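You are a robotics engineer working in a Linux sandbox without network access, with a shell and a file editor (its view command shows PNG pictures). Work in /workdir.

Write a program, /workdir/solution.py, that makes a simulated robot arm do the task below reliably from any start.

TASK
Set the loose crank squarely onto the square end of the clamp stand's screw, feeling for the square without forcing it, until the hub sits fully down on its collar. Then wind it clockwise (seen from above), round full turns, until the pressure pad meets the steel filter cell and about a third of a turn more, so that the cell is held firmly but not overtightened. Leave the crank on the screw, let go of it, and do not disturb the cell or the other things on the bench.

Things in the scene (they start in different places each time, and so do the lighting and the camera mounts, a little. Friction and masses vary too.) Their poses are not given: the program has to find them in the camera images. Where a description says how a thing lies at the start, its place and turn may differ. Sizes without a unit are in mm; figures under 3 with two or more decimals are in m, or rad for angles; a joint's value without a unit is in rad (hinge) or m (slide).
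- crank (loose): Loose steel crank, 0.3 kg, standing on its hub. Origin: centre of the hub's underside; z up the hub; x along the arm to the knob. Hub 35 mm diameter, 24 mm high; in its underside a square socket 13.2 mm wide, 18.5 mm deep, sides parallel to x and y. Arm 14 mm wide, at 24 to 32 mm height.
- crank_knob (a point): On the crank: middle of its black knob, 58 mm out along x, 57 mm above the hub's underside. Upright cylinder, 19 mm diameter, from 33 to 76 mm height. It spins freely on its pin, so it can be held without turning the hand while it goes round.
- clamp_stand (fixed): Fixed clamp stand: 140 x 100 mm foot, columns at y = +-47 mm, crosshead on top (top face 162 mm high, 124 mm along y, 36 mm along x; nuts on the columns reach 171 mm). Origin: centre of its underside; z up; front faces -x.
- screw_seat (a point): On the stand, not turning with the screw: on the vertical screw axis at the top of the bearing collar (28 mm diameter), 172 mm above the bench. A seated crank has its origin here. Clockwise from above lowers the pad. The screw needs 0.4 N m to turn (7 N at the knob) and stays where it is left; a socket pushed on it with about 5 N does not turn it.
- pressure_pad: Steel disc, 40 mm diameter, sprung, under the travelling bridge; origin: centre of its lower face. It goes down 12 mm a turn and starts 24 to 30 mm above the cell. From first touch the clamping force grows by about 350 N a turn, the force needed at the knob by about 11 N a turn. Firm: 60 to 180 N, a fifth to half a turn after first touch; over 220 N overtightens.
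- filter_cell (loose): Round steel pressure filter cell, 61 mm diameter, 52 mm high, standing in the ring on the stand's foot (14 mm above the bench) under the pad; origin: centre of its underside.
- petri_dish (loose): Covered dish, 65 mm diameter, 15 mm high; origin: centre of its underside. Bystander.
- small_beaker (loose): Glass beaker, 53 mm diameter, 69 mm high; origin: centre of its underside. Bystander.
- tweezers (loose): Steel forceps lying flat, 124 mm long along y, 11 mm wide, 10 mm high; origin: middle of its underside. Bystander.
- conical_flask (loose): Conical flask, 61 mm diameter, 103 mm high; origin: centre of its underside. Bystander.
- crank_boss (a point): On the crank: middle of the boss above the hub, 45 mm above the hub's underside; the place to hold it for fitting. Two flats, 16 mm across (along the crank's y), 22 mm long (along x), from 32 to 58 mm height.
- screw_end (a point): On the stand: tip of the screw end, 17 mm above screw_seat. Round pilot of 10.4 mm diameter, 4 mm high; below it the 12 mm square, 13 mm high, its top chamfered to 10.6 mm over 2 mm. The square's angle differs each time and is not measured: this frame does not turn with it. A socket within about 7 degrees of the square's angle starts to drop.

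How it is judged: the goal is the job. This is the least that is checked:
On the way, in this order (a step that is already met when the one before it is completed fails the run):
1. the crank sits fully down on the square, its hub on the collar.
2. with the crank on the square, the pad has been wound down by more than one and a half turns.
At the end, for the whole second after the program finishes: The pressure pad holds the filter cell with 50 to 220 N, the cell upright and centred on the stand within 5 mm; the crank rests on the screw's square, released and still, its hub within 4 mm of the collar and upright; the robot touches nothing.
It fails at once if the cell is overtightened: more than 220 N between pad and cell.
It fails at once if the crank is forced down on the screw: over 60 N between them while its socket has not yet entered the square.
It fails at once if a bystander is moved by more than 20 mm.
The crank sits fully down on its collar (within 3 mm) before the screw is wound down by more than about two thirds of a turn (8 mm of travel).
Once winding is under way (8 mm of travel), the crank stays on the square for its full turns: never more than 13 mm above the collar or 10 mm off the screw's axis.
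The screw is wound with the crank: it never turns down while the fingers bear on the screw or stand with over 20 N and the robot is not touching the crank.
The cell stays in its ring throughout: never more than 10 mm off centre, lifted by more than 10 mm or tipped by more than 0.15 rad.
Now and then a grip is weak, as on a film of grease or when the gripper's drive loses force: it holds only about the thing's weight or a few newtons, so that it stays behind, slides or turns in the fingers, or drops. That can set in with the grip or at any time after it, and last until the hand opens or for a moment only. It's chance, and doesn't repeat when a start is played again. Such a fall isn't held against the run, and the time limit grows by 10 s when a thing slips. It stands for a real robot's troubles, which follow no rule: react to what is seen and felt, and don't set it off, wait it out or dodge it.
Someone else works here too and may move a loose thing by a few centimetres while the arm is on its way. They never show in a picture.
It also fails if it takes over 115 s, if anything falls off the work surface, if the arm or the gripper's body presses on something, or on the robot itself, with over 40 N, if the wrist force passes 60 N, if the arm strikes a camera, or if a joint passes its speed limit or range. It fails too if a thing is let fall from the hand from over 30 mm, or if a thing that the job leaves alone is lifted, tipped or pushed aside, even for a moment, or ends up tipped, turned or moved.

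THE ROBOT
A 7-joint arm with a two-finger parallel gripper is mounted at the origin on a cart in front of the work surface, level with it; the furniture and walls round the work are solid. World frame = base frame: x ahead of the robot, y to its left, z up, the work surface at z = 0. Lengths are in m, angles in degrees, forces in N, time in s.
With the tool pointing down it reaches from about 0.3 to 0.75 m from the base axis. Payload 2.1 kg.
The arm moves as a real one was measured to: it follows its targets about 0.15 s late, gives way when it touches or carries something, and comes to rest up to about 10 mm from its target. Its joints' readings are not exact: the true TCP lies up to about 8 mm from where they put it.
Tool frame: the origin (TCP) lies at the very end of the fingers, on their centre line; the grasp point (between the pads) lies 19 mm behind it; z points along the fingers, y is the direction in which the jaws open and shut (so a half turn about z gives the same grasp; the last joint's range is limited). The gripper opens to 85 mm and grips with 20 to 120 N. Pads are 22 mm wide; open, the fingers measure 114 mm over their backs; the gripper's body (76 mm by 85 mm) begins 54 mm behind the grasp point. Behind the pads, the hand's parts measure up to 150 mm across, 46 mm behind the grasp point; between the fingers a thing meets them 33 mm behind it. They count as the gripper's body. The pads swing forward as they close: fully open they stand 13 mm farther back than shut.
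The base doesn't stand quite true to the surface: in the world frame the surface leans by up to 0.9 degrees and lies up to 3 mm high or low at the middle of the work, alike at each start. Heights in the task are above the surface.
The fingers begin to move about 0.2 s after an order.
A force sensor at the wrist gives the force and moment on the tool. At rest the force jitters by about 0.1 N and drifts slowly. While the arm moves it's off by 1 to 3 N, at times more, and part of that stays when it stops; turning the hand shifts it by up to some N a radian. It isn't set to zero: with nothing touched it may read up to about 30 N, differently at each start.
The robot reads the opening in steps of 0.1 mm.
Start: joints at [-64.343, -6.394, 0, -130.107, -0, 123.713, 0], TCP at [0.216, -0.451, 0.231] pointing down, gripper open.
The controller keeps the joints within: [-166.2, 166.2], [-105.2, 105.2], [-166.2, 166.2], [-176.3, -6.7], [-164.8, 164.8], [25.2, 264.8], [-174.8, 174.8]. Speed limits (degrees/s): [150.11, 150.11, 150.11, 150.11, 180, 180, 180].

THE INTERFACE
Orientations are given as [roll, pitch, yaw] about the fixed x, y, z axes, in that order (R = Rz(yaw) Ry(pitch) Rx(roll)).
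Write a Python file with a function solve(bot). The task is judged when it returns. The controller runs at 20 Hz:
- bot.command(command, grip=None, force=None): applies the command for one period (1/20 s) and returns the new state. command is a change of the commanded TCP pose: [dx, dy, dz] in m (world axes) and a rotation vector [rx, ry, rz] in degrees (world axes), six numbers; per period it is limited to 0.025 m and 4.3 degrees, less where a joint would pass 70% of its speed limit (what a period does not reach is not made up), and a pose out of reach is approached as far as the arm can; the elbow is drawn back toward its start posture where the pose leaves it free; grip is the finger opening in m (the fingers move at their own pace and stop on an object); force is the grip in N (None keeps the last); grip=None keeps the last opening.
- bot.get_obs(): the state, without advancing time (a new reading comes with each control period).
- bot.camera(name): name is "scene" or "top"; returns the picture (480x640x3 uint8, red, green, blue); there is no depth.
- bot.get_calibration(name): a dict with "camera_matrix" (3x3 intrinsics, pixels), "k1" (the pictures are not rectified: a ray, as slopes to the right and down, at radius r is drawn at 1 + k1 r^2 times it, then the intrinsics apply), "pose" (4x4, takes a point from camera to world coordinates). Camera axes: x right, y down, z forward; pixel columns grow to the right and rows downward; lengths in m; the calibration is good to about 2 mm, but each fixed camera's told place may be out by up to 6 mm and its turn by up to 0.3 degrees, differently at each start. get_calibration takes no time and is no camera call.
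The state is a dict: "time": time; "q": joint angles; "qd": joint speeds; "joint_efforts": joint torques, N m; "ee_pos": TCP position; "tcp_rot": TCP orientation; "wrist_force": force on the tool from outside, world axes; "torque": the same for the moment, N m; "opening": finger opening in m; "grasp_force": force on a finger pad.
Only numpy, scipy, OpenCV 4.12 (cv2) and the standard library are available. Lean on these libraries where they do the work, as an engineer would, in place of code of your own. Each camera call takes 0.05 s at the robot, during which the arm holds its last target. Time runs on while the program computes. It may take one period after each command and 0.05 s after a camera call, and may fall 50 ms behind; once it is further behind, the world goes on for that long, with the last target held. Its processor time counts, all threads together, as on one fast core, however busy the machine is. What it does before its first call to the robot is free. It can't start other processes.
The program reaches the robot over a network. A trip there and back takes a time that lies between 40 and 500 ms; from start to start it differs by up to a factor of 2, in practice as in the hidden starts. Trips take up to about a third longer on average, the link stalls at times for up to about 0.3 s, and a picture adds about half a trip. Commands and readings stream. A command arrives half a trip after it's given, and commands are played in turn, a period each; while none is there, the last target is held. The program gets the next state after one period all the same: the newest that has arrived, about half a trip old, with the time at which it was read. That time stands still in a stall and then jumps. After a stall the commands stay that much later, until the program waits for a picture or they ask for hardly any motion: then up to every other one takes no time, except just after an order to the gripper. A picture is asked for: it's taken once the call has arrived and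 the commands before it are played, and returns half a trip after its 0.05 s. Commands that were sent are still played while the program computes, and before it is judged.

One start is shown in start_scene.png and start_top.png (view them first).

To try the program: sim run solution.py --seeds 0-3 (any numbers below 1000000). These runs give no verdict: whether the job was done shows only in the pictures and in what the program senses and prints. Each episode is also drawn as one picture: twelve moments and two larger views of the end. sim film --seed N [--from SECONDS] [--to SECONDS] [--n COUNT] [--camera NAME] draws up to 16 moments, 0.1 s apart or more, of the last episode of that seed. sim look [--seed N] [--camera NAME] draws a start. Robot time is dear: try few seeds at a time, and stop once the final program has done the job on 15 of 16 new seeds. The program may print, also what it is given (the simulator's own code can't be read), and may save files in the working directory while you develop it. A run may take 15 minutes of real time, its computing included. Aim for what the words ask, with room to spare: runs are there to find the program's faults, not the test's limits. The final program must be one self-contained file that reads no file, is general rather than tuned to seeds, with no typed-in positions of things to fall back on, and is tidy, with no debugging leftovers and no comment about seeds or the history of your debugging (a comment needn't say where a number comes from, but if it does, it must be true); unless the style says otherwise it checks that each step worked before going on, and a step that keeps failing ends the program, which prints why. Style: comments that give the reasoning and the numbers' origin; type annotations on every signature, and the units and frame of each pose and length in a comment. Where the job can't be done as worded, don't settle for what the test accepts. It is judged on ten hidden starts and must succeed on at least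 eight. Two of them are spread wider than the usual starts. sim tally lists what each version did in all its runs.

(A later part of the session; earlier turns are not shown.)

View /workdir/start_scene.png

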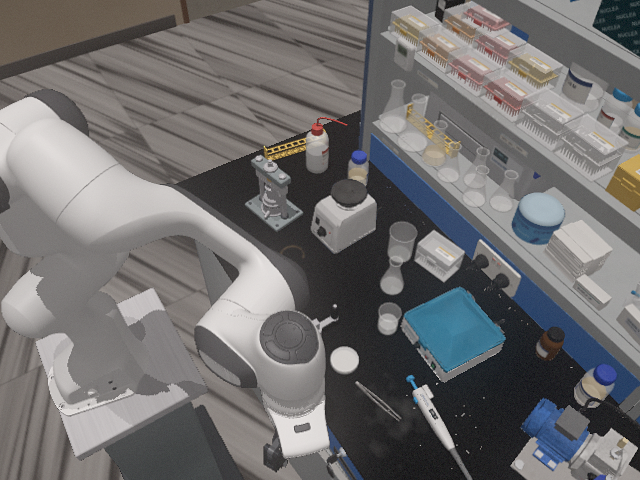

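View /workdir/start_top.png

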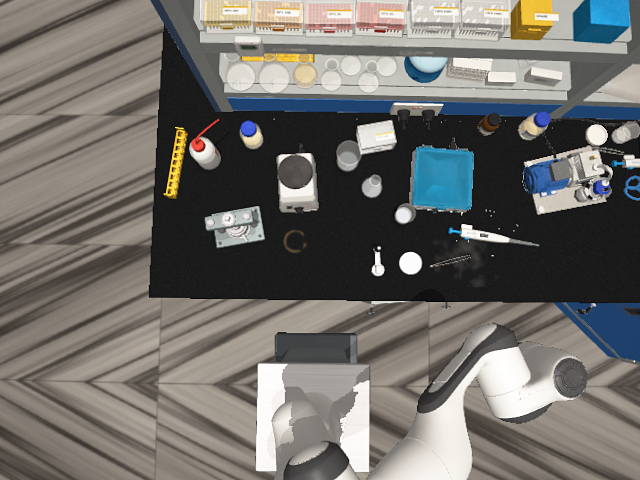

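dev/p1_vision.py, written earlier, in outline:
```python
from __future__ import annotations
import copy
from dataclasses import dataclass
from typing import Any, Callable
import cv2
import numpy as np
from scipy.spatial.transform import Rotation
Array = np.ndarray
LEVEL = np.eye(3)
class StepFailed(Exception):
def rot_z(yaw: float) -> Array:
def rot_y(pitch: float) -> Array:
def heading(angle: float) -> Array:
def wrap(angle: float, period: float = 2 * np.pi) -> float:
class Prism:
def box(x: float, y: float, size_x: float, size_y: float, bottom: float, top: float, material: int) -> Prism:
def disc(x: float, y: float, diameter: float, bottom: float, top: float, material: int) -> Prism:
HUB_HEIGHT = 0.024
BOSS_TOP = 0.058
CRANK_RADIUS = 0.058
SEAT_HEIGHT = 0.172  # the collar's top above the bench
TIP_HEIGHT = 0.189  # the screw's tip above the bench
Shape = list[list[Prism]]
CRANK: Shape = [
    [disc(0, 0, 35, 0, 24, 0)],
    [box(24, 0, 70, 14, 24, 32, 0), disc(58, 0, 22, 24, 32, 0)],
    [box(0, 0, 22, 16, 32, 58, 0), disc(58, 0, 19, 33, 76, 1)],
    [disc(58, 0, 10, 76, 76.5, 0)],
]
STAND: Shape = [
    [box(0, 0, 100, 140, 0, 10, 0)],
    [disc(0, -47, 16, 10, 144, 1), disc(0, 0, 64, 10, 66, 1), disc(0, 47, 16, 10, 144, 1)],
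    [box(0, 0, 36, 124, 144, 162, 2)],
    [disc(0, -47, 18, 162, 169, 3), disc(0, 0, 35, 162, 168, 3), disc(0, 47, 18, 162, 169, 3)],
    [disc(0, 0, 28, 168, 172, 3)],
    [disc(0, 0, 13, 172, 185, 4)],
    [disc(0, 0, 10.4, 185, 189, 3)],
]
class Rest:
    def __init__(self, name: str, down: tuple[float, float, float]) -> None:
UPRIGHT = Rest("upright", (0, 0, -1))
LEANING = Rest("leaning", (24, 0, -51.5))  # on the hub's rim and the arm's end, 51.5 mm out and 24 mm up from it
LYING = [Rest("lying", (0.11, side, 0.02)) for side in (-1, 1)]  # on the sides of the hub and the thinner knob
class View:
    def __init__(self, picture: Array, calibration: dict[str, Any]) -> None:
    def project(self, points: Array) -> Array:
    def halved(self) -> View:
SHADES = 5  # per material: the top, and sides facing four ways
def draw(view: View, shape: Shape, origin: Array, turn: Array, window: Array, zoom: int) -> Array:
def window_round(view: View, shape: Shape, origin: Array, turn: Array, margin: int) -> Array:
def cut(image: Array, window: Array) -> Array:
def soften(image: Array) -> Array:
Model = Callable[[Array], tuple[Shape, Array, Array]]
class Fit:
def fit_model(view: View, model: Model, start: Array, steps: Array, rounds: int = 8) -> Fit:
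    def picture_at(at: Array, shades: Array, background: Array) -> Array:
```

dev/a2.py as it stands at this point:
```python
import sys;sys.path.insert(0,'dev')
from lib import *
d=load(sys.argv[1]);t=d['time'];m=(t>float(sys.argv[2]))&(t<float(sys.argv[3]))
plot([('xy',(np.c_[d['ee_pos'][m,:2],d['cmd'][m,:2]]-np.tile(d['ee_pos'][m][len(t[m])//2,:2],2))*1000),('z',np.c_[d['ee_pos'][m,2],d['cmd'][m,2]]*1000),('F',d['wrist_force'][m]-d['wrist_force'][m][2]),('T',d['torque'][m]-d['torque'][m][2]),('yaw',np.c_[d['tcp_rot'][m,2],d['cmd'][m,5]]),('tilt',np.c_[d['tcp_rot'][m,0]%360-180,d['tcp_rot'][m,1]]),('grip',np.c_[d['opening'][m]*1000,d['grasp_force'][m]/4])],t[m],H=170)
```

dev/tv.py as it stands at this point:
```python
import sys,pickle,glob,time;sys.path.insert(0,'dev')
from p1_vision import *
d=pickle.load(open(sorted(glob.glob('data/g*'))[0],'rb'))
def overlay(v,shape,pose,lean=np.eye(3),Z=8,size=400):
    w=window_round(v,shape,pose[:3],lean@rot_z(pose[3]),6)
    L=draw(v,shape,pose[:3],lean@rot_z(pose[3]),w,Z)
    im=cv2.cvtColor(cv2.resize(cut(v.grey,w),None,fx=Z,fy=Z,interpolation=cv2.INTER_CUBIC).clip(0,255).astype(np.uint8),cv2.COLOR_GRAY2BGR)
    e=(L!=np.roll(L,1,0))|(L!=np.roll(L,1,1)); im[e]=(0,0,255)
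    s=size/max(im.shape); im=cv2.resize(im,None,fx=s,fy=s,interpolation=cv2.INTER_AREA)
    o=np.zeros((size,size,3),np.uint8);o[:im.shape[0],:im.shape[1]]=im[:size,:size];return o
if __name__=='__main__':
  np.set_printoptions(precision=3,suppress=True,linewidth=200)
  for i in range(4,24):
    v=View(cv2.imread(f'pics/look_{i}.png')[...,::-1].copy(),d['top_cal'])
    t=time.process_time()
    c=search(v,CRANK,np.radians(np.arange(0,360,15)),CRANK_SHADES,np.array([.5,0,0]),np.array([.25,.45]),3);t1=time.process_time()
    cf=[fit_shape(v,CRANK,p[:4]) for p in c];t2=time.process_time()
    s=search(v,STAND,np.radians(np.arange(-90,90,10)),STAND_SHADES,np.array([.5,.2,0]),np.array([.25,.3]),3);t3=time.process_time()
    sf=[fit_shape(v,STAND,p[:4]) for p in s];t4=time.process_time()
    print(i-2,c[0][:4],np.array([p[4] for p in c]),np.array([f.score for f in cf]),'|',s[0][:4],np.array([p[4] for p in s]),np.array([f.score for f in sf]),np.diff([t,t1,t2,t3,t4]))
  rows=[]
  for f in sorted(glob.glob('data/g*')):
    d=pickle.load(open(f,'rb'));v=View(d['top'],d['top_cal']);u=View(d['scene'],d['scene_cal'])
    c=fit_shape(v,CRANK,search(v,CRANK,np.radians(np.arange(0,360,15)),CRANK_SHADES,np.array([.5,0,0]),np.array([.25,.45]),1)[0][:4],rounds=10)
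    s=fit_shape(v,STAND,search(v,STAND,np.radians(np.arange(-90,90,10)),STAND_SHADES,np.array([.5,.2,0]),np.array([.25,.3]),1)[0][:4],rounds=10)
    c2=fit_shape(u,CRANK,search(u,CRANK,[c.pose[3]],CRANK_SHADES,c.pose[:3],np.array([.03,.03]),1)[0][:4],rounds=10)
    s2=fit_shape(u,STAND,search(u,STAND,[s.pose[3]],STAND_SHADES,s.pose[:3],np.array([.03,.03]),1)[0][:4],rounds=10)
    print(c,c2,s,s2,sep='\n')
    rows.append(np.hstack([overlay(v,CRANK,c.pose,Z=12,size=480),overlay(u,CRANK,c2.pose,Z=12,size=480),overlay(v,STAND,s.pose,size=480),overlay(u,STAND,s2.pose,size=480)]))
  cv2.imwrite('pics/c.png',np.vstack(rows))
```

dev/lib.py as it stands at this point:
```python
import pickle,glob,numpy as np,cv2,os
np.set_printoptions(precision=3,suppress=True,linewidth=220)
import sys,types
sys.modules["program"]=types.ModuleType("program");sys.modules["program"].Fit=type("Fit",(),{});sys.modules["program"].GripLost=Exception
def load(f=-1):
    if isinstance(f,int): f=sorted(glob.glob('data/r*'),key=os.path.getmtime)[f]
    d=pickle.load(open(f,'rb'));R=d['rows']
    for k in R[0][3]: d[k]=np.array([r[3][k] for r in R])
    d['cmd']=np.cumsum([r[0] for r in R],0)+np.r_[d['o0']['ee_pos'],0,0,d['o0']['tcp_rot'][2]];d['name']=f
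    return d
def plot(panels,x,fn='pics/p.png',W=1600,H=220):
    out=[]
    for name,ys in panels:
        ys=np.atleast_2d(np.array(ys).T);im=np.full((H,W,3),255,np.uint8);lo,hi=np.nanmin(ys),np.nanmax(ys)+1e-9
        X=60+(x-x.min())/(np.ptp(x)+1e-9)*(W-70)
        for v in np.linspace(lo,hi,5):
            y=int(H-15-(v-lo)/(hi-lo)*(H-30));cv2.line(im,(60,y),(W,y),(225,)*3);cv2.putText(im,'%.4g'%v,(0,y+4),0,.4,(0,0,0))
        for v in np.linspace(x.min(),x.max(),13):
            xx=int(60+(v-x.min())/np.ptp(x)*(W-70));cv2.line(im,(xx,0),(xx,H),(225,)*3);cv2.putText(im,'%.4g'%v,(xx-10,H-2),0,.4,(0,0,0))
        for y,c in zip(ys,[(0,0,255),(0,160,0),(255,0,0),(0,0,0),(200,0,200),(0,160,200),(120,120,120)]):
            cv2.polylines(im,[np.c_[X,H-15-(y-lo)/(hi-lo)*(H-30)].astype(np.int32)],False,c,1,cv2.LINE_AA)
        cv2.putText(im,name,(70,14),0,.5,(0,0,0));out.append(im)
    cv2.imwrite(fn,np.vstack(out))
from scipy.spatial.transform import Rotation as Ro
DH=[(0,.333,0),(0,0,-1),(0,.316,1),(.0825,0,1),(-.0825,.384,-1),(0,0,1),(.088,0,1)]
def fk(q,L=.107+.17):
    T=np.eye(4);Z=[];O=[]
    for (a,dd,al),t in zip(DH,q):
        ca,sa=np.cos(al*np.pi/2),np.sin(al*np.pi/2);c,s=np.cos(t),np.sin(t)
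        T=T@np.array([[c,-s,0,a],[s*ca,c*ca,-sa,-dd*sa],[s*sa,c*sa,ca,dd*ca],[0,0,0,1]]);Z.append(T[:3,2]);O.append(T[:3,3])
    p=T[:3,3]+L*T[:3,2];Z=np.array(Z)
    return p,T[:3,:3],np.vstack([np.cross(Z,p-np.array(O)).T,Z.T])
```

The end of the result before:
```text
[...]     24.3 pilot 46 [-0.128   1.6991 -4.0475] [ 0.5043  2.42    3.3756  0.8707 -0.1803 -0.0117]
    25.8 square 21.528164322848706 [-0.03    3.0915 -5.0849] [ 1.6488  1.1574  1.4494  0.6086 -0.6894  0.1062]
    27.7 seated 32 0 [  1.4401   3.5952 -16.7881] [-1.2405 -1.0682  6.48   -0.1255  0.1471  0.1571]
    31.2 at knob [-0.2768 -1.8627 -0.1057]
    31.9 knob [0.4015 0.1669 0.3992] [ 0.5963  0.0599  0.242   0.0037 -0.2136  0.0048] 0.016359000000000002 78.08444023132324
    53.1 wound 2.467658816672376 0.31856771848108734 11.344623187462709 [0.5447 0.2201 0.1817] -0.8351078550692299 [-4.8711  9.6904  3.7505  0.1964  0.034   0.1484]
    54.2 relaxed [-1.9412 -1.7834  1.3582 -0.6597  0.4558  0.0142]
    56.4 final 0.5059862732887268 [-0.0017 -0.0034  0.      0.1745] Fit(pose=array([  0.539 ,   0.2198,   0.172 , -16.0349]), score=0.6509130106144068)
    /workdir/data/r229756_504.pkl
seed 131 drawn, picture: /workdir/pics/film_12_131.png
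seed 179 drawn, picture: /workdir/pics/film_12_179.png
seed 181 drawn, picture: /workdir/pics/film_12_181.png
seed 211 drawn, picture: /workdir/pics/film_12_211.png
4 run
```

```bash
cd /workdir; sed -i 's/sys.modules\["program"\].GripLost=Exception/sys.modules["program"].GripLost=Exception/' dev/lib.py; sed -i 's/^from p1_vision import \*/import p1_vision;p1_vision.dbg=lambda *a:None\nfrom p1_vision import */' dev/tv.py
cat > dev/a6.py <<'E'
import sys;sys.path.insert(0,'dev')
from lib import *
from tv import *
rows=[]
for f in ['data/r229933_333.pkl','data/r229793_967.pkl']:
    d=load(f);P=[p for p in d['pics'] if p[0]=='scene'];N={a[0]:a for k,a in d['notes']}
    v=View(P[0][3],d['cal']['scene']);seen,tip=N['survey'][2].pose,N['survey'][3]
    def crop(p,pt,r=50):
        u=v.project(np.array(pt)).round().astype(int);return cv2.resize(p[3][u[1]-r:u[1]+r,u[0]-r:u[0]+r,::-1],(480,480),interpolation=cv2.INTER_CUBIC)
    rows.append(np.hstack([overlay(v,STAND,seen,size=480),crop(P[1],P[1][2]['ee_pos']-[0,0,.1]),crop(P[-2],P[-2][2]['ee_pos']),crop(P[-1],tip)]))
    print([ (p[2]['q'].round(1),p[2]['tcp_rot'].round(1)) for p in P[-2:-1]],[d['q'][k].round(1) for k,a in d['notes'] if a[0] in('touch','seated')])
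cv2.imwrite('pics/c.png',np.vstack(rows))
E
python3 dev/a6.py; python3 dev/a2.py data/r229933_333.pkl 41 62
```

View /workdir/pics/c.png

View /workdir/pics/p.png

```text
[(array([  11.7,  -10.5,   -0.1, -134. ,   -1.3,  122. ,   32.7]), array([178.3,   0.7, -20.5]))] [array([  25.3,    0.1,    3.9, -124. ,   -0.1,  124. ,   49.2]), array([  26.3,   -0.4,    2.7, -124.5,    0.3,  123.9,   48.8]), array([  29.3,   -1.9,    0.5, -129.1,   -0.1,  127.6,  130. ])]
[(array([   4.3,    3.3,    5.5, -117.7,   -0.9,  119.2,   33. ]), array([178.6,   1.3, -22.8]))] [array([  25.3,   13.6,    5. , -106. ,   -1.3,  119.1,   54.6]), array([  32. ,   13.9,   -1.9, -108.1,    0.9,  121.9,  108.6])]
```

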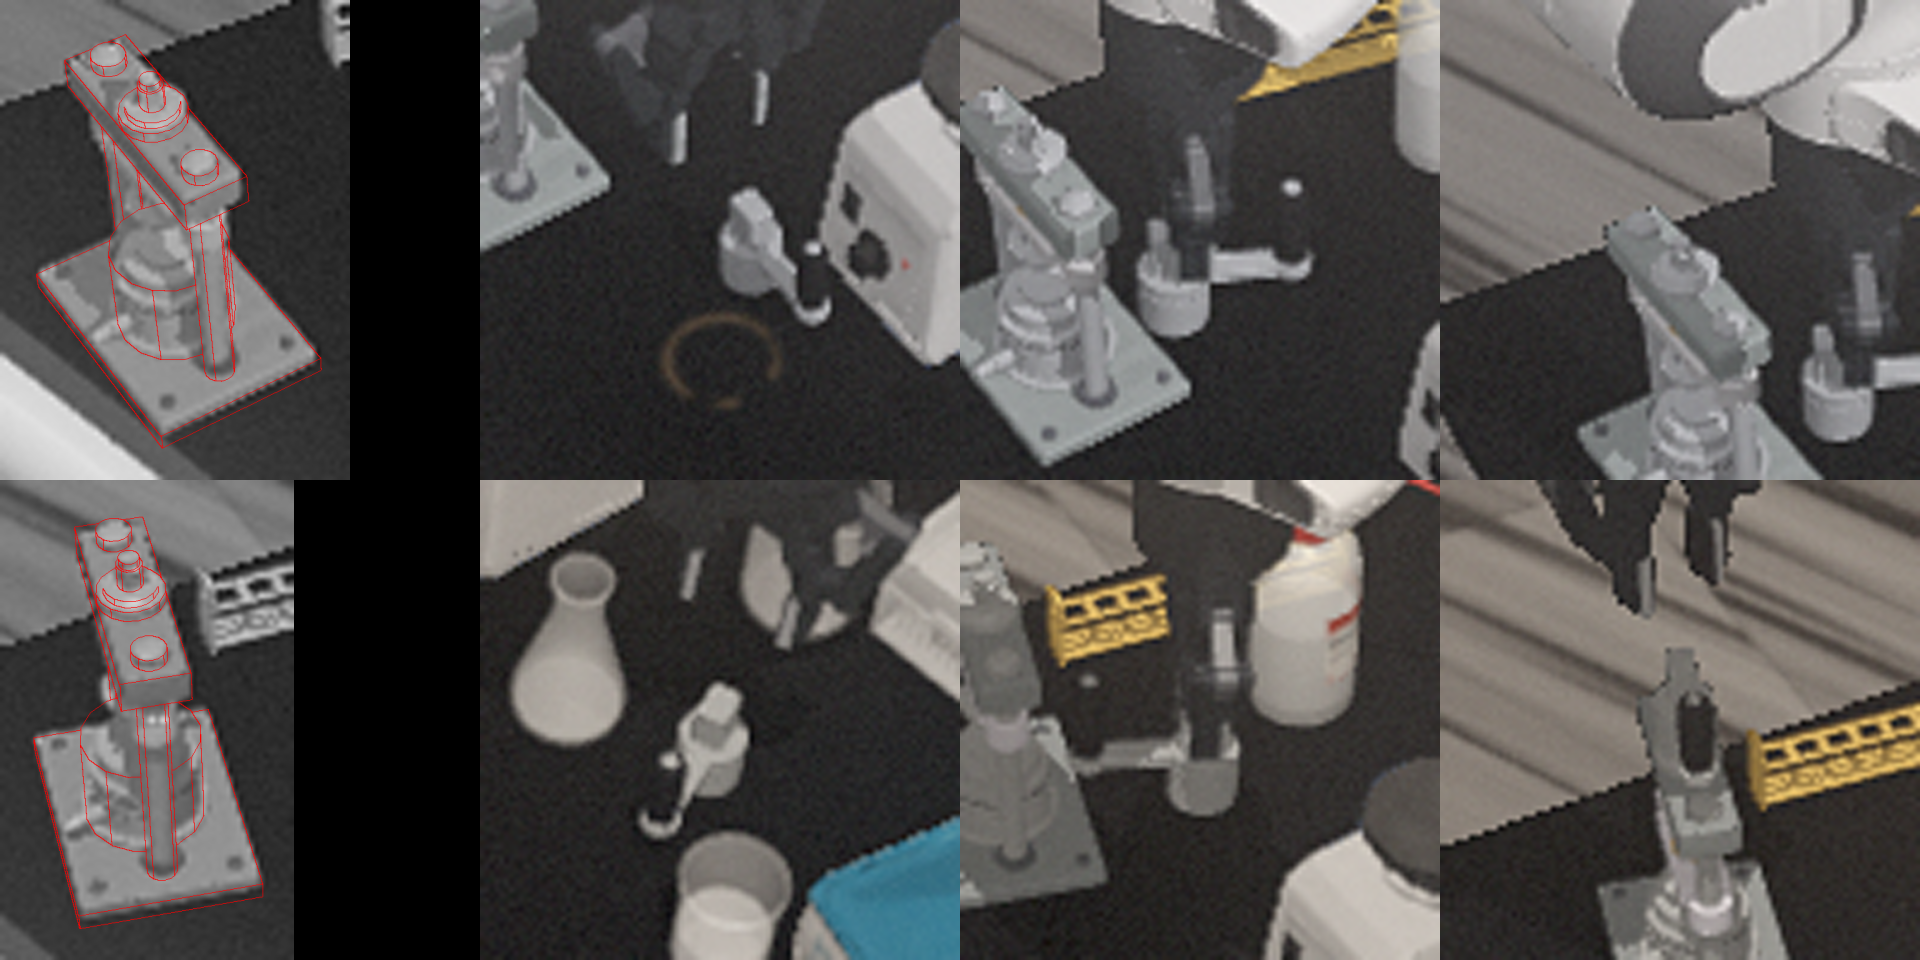

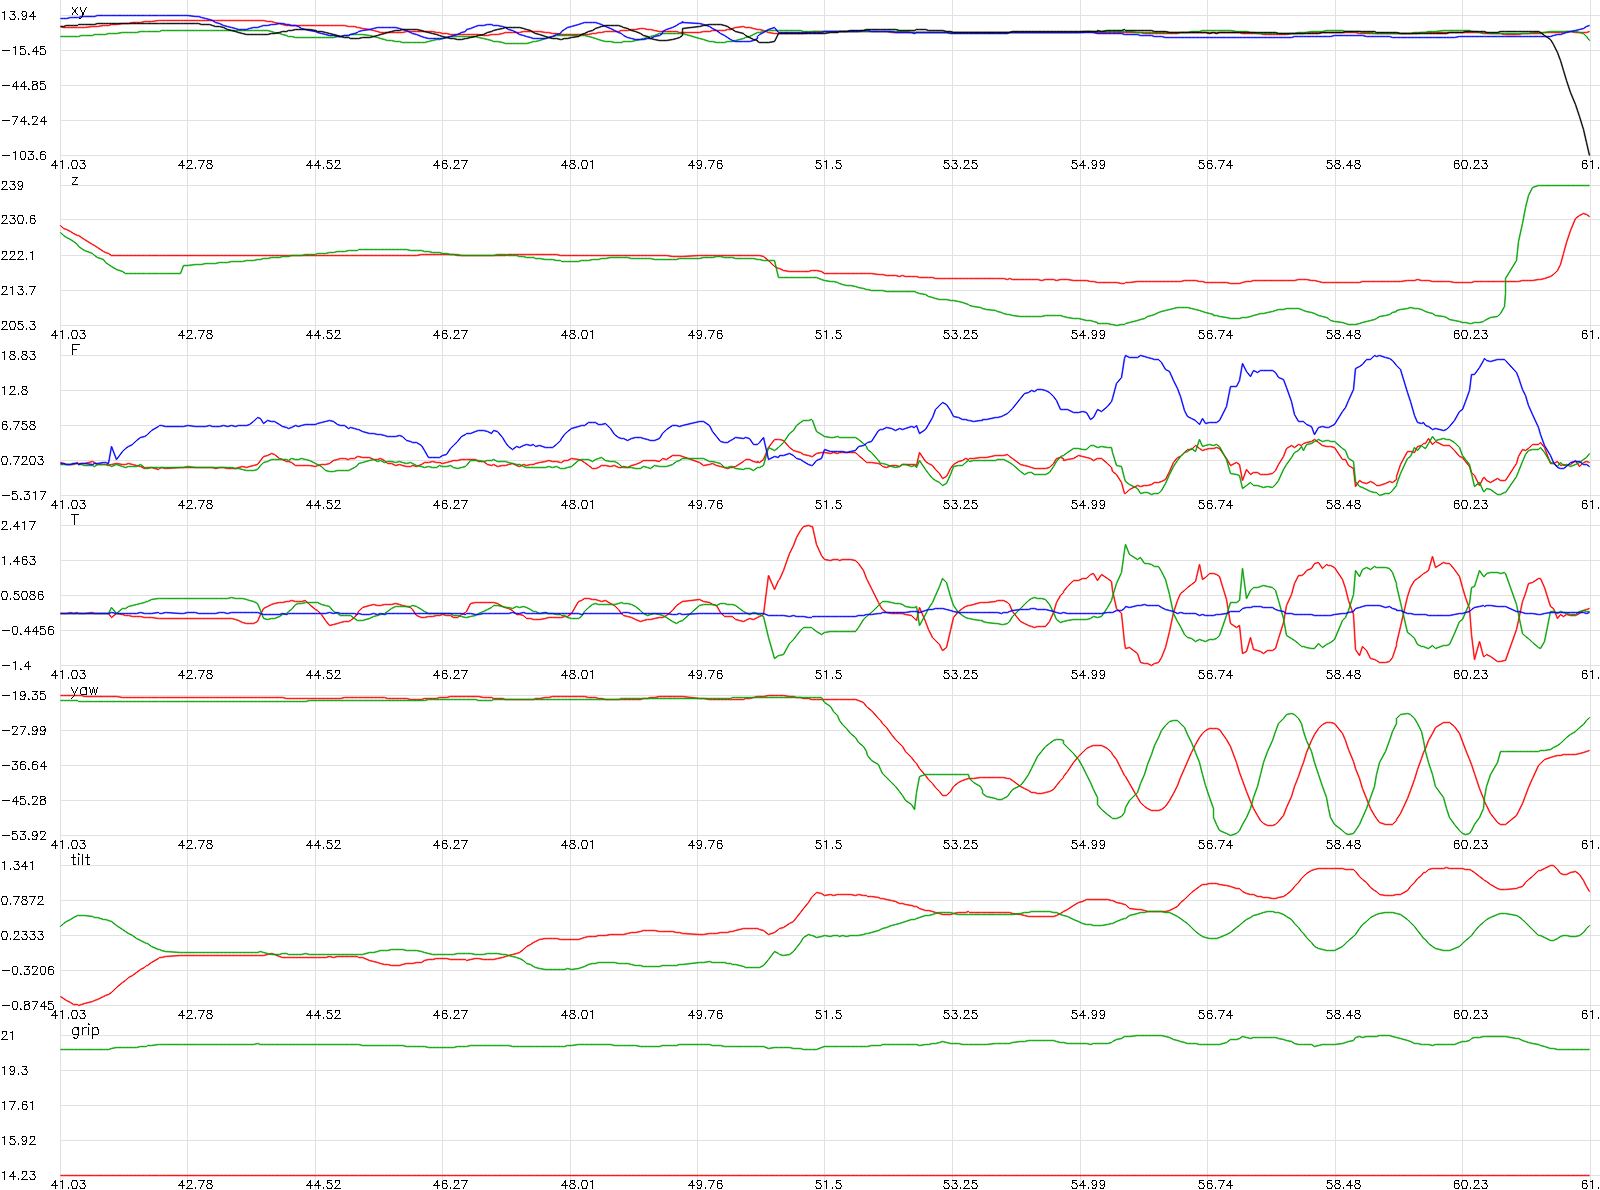

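```bash
cd /workdir; cat > dev/a7.py <<'E'
import sys;sys.path.insert(0,'dev')
from lib import *
from tv import *
import copy
Y=np.radians(np.arange(0,360,15))
for f in sorted(glob.glob('data/r*'))[2:]:
    d=load(f);P=[p for p in d['pics'] if p[0]=='scene'];T=[p for p in d['pics'] if p[0]=='top']
    for nm,p,tiles in(('scene',P[1],[np.r_[P[1][2]['ee_pos'][:2],.08,.08]]),('top',T[0],BENCH_TILES)):
      v=View(p[3],d['cal'][nm]);out=[]
      for clip,sh in((255,CRANK_SHADES),(120,shade_table((120,105),(30,30)))):
        u=copy.copy(v);u.grey=np.minimum(v.grey,clip)
        r=[max([search(u,CRANK,Y,sh,np.r_[t[:2],R.height],t[2:],R.attitude) for t in tiles],key=lambda m:m[0]) for R in ([UPRIGHT,LEANING,*LYING] if nm=='scene' else [UPRIGHT,LYING[0]])]
        out+=[np.array([x[0] for x in r]).round(2),r[0][1][3].round(2)]
      print(f,nm,*out,np.array([fit_shape(v,CRANK,x[1],R.attitude).score for x,R in zip(r,[UPRIGHT,LEANING,*LYING] if nm=='scene' else [UPRIGHT,LYING[0]])]).round(2))
E
OPENBLAS_NUM_THREADS=1 python3 dev/a7.py
```

```text
data/r226923_28.pkl scene [0.84 0.65 0.65 0.68] 0.0 [0.87 0.7  0.66 0.68] 0.0 [0.86 0.63 0.44 0.45]
data/r226923_28.pkl top [0.88 0.68] 0.0 [0.88 0.68] 0.0 [0.93 0.6 ]
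data/r226930_111.pkl scene [0.87 0.68 0.72 0.69] 3.14 [0.93 0.7  0.73 0.72] 3.14 [0.87 0.7  0.59 0.64]
data/r226930_111.pkl top [0.91 0.69] 3.14 [0.88 0.72] 3.14 [0.92 0.54]
data/r227277_111.pkl scene [0.87 0.69 0.71 0.69] 3.14 [0.92 0.7  0.73 0.72] 3.14 [0.88 0.71 0.59 0.65]
data/r227277_111.pkl top [0.91 0.69] 3.14 [0.88 0.72] 3.14 [0.92 0.54]
data/r227294_28.pkl scene [0.84 0.65 0.65 0.68] 0.0 [0.87 0.7  0.66 0.69] 0.0 [0.86 0.64 0.44 0.47]
data/r227294_28.pkl top [0.88 0.68] 0.0 [0.88 0.68] 0.0 [0.93 0.6 ]
data/r229756_504.pkl scene [0.91 0.67 0.65 0.64] 5.24 [0.91 0.7  0.67 0.68] 5.24 [0.88 0.7  0.55 0.49]
data/r229756_504.pkl top [0.89 0.68] 5.24 [0.91 0.68] 5.24 [0.93 0.75]
data/r229762_99.pkl scene [0.76 0.71 0.66 0.69] 4.19 [0.79 0.72 0.67 0.68] 3.67 [0.93 0.56 0.68 0.7 ]
data/r229762_99.pkl top [0.84 0.69] 3.67 [0.81 0.69] 3.67 [0.95 0.55]
data/r229793_967.pkl scene [0.87 0.66 0.69 0.7 ] 3.67 [0.86 0.69 0.68 0.7 ] 3.67 [0.91 0.83 0.69 0.84]
data/r229793_967.pkl top [0.88 0.69] 3.67 [0.89 0.7 ] 3.67 [0.92 0.56]
data/r229933_333.pkl scene [0.73 0.7  0.61 0.6 ] 3.93 [0.74 0.77 0.68 0.63] 3.93 [0.66 0.61 0.52 0.52]
data/r229933_333.pkl top [0.83 0.69] 4.71 [0.81 0.68] 4.71 [0.94 0.62]
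```

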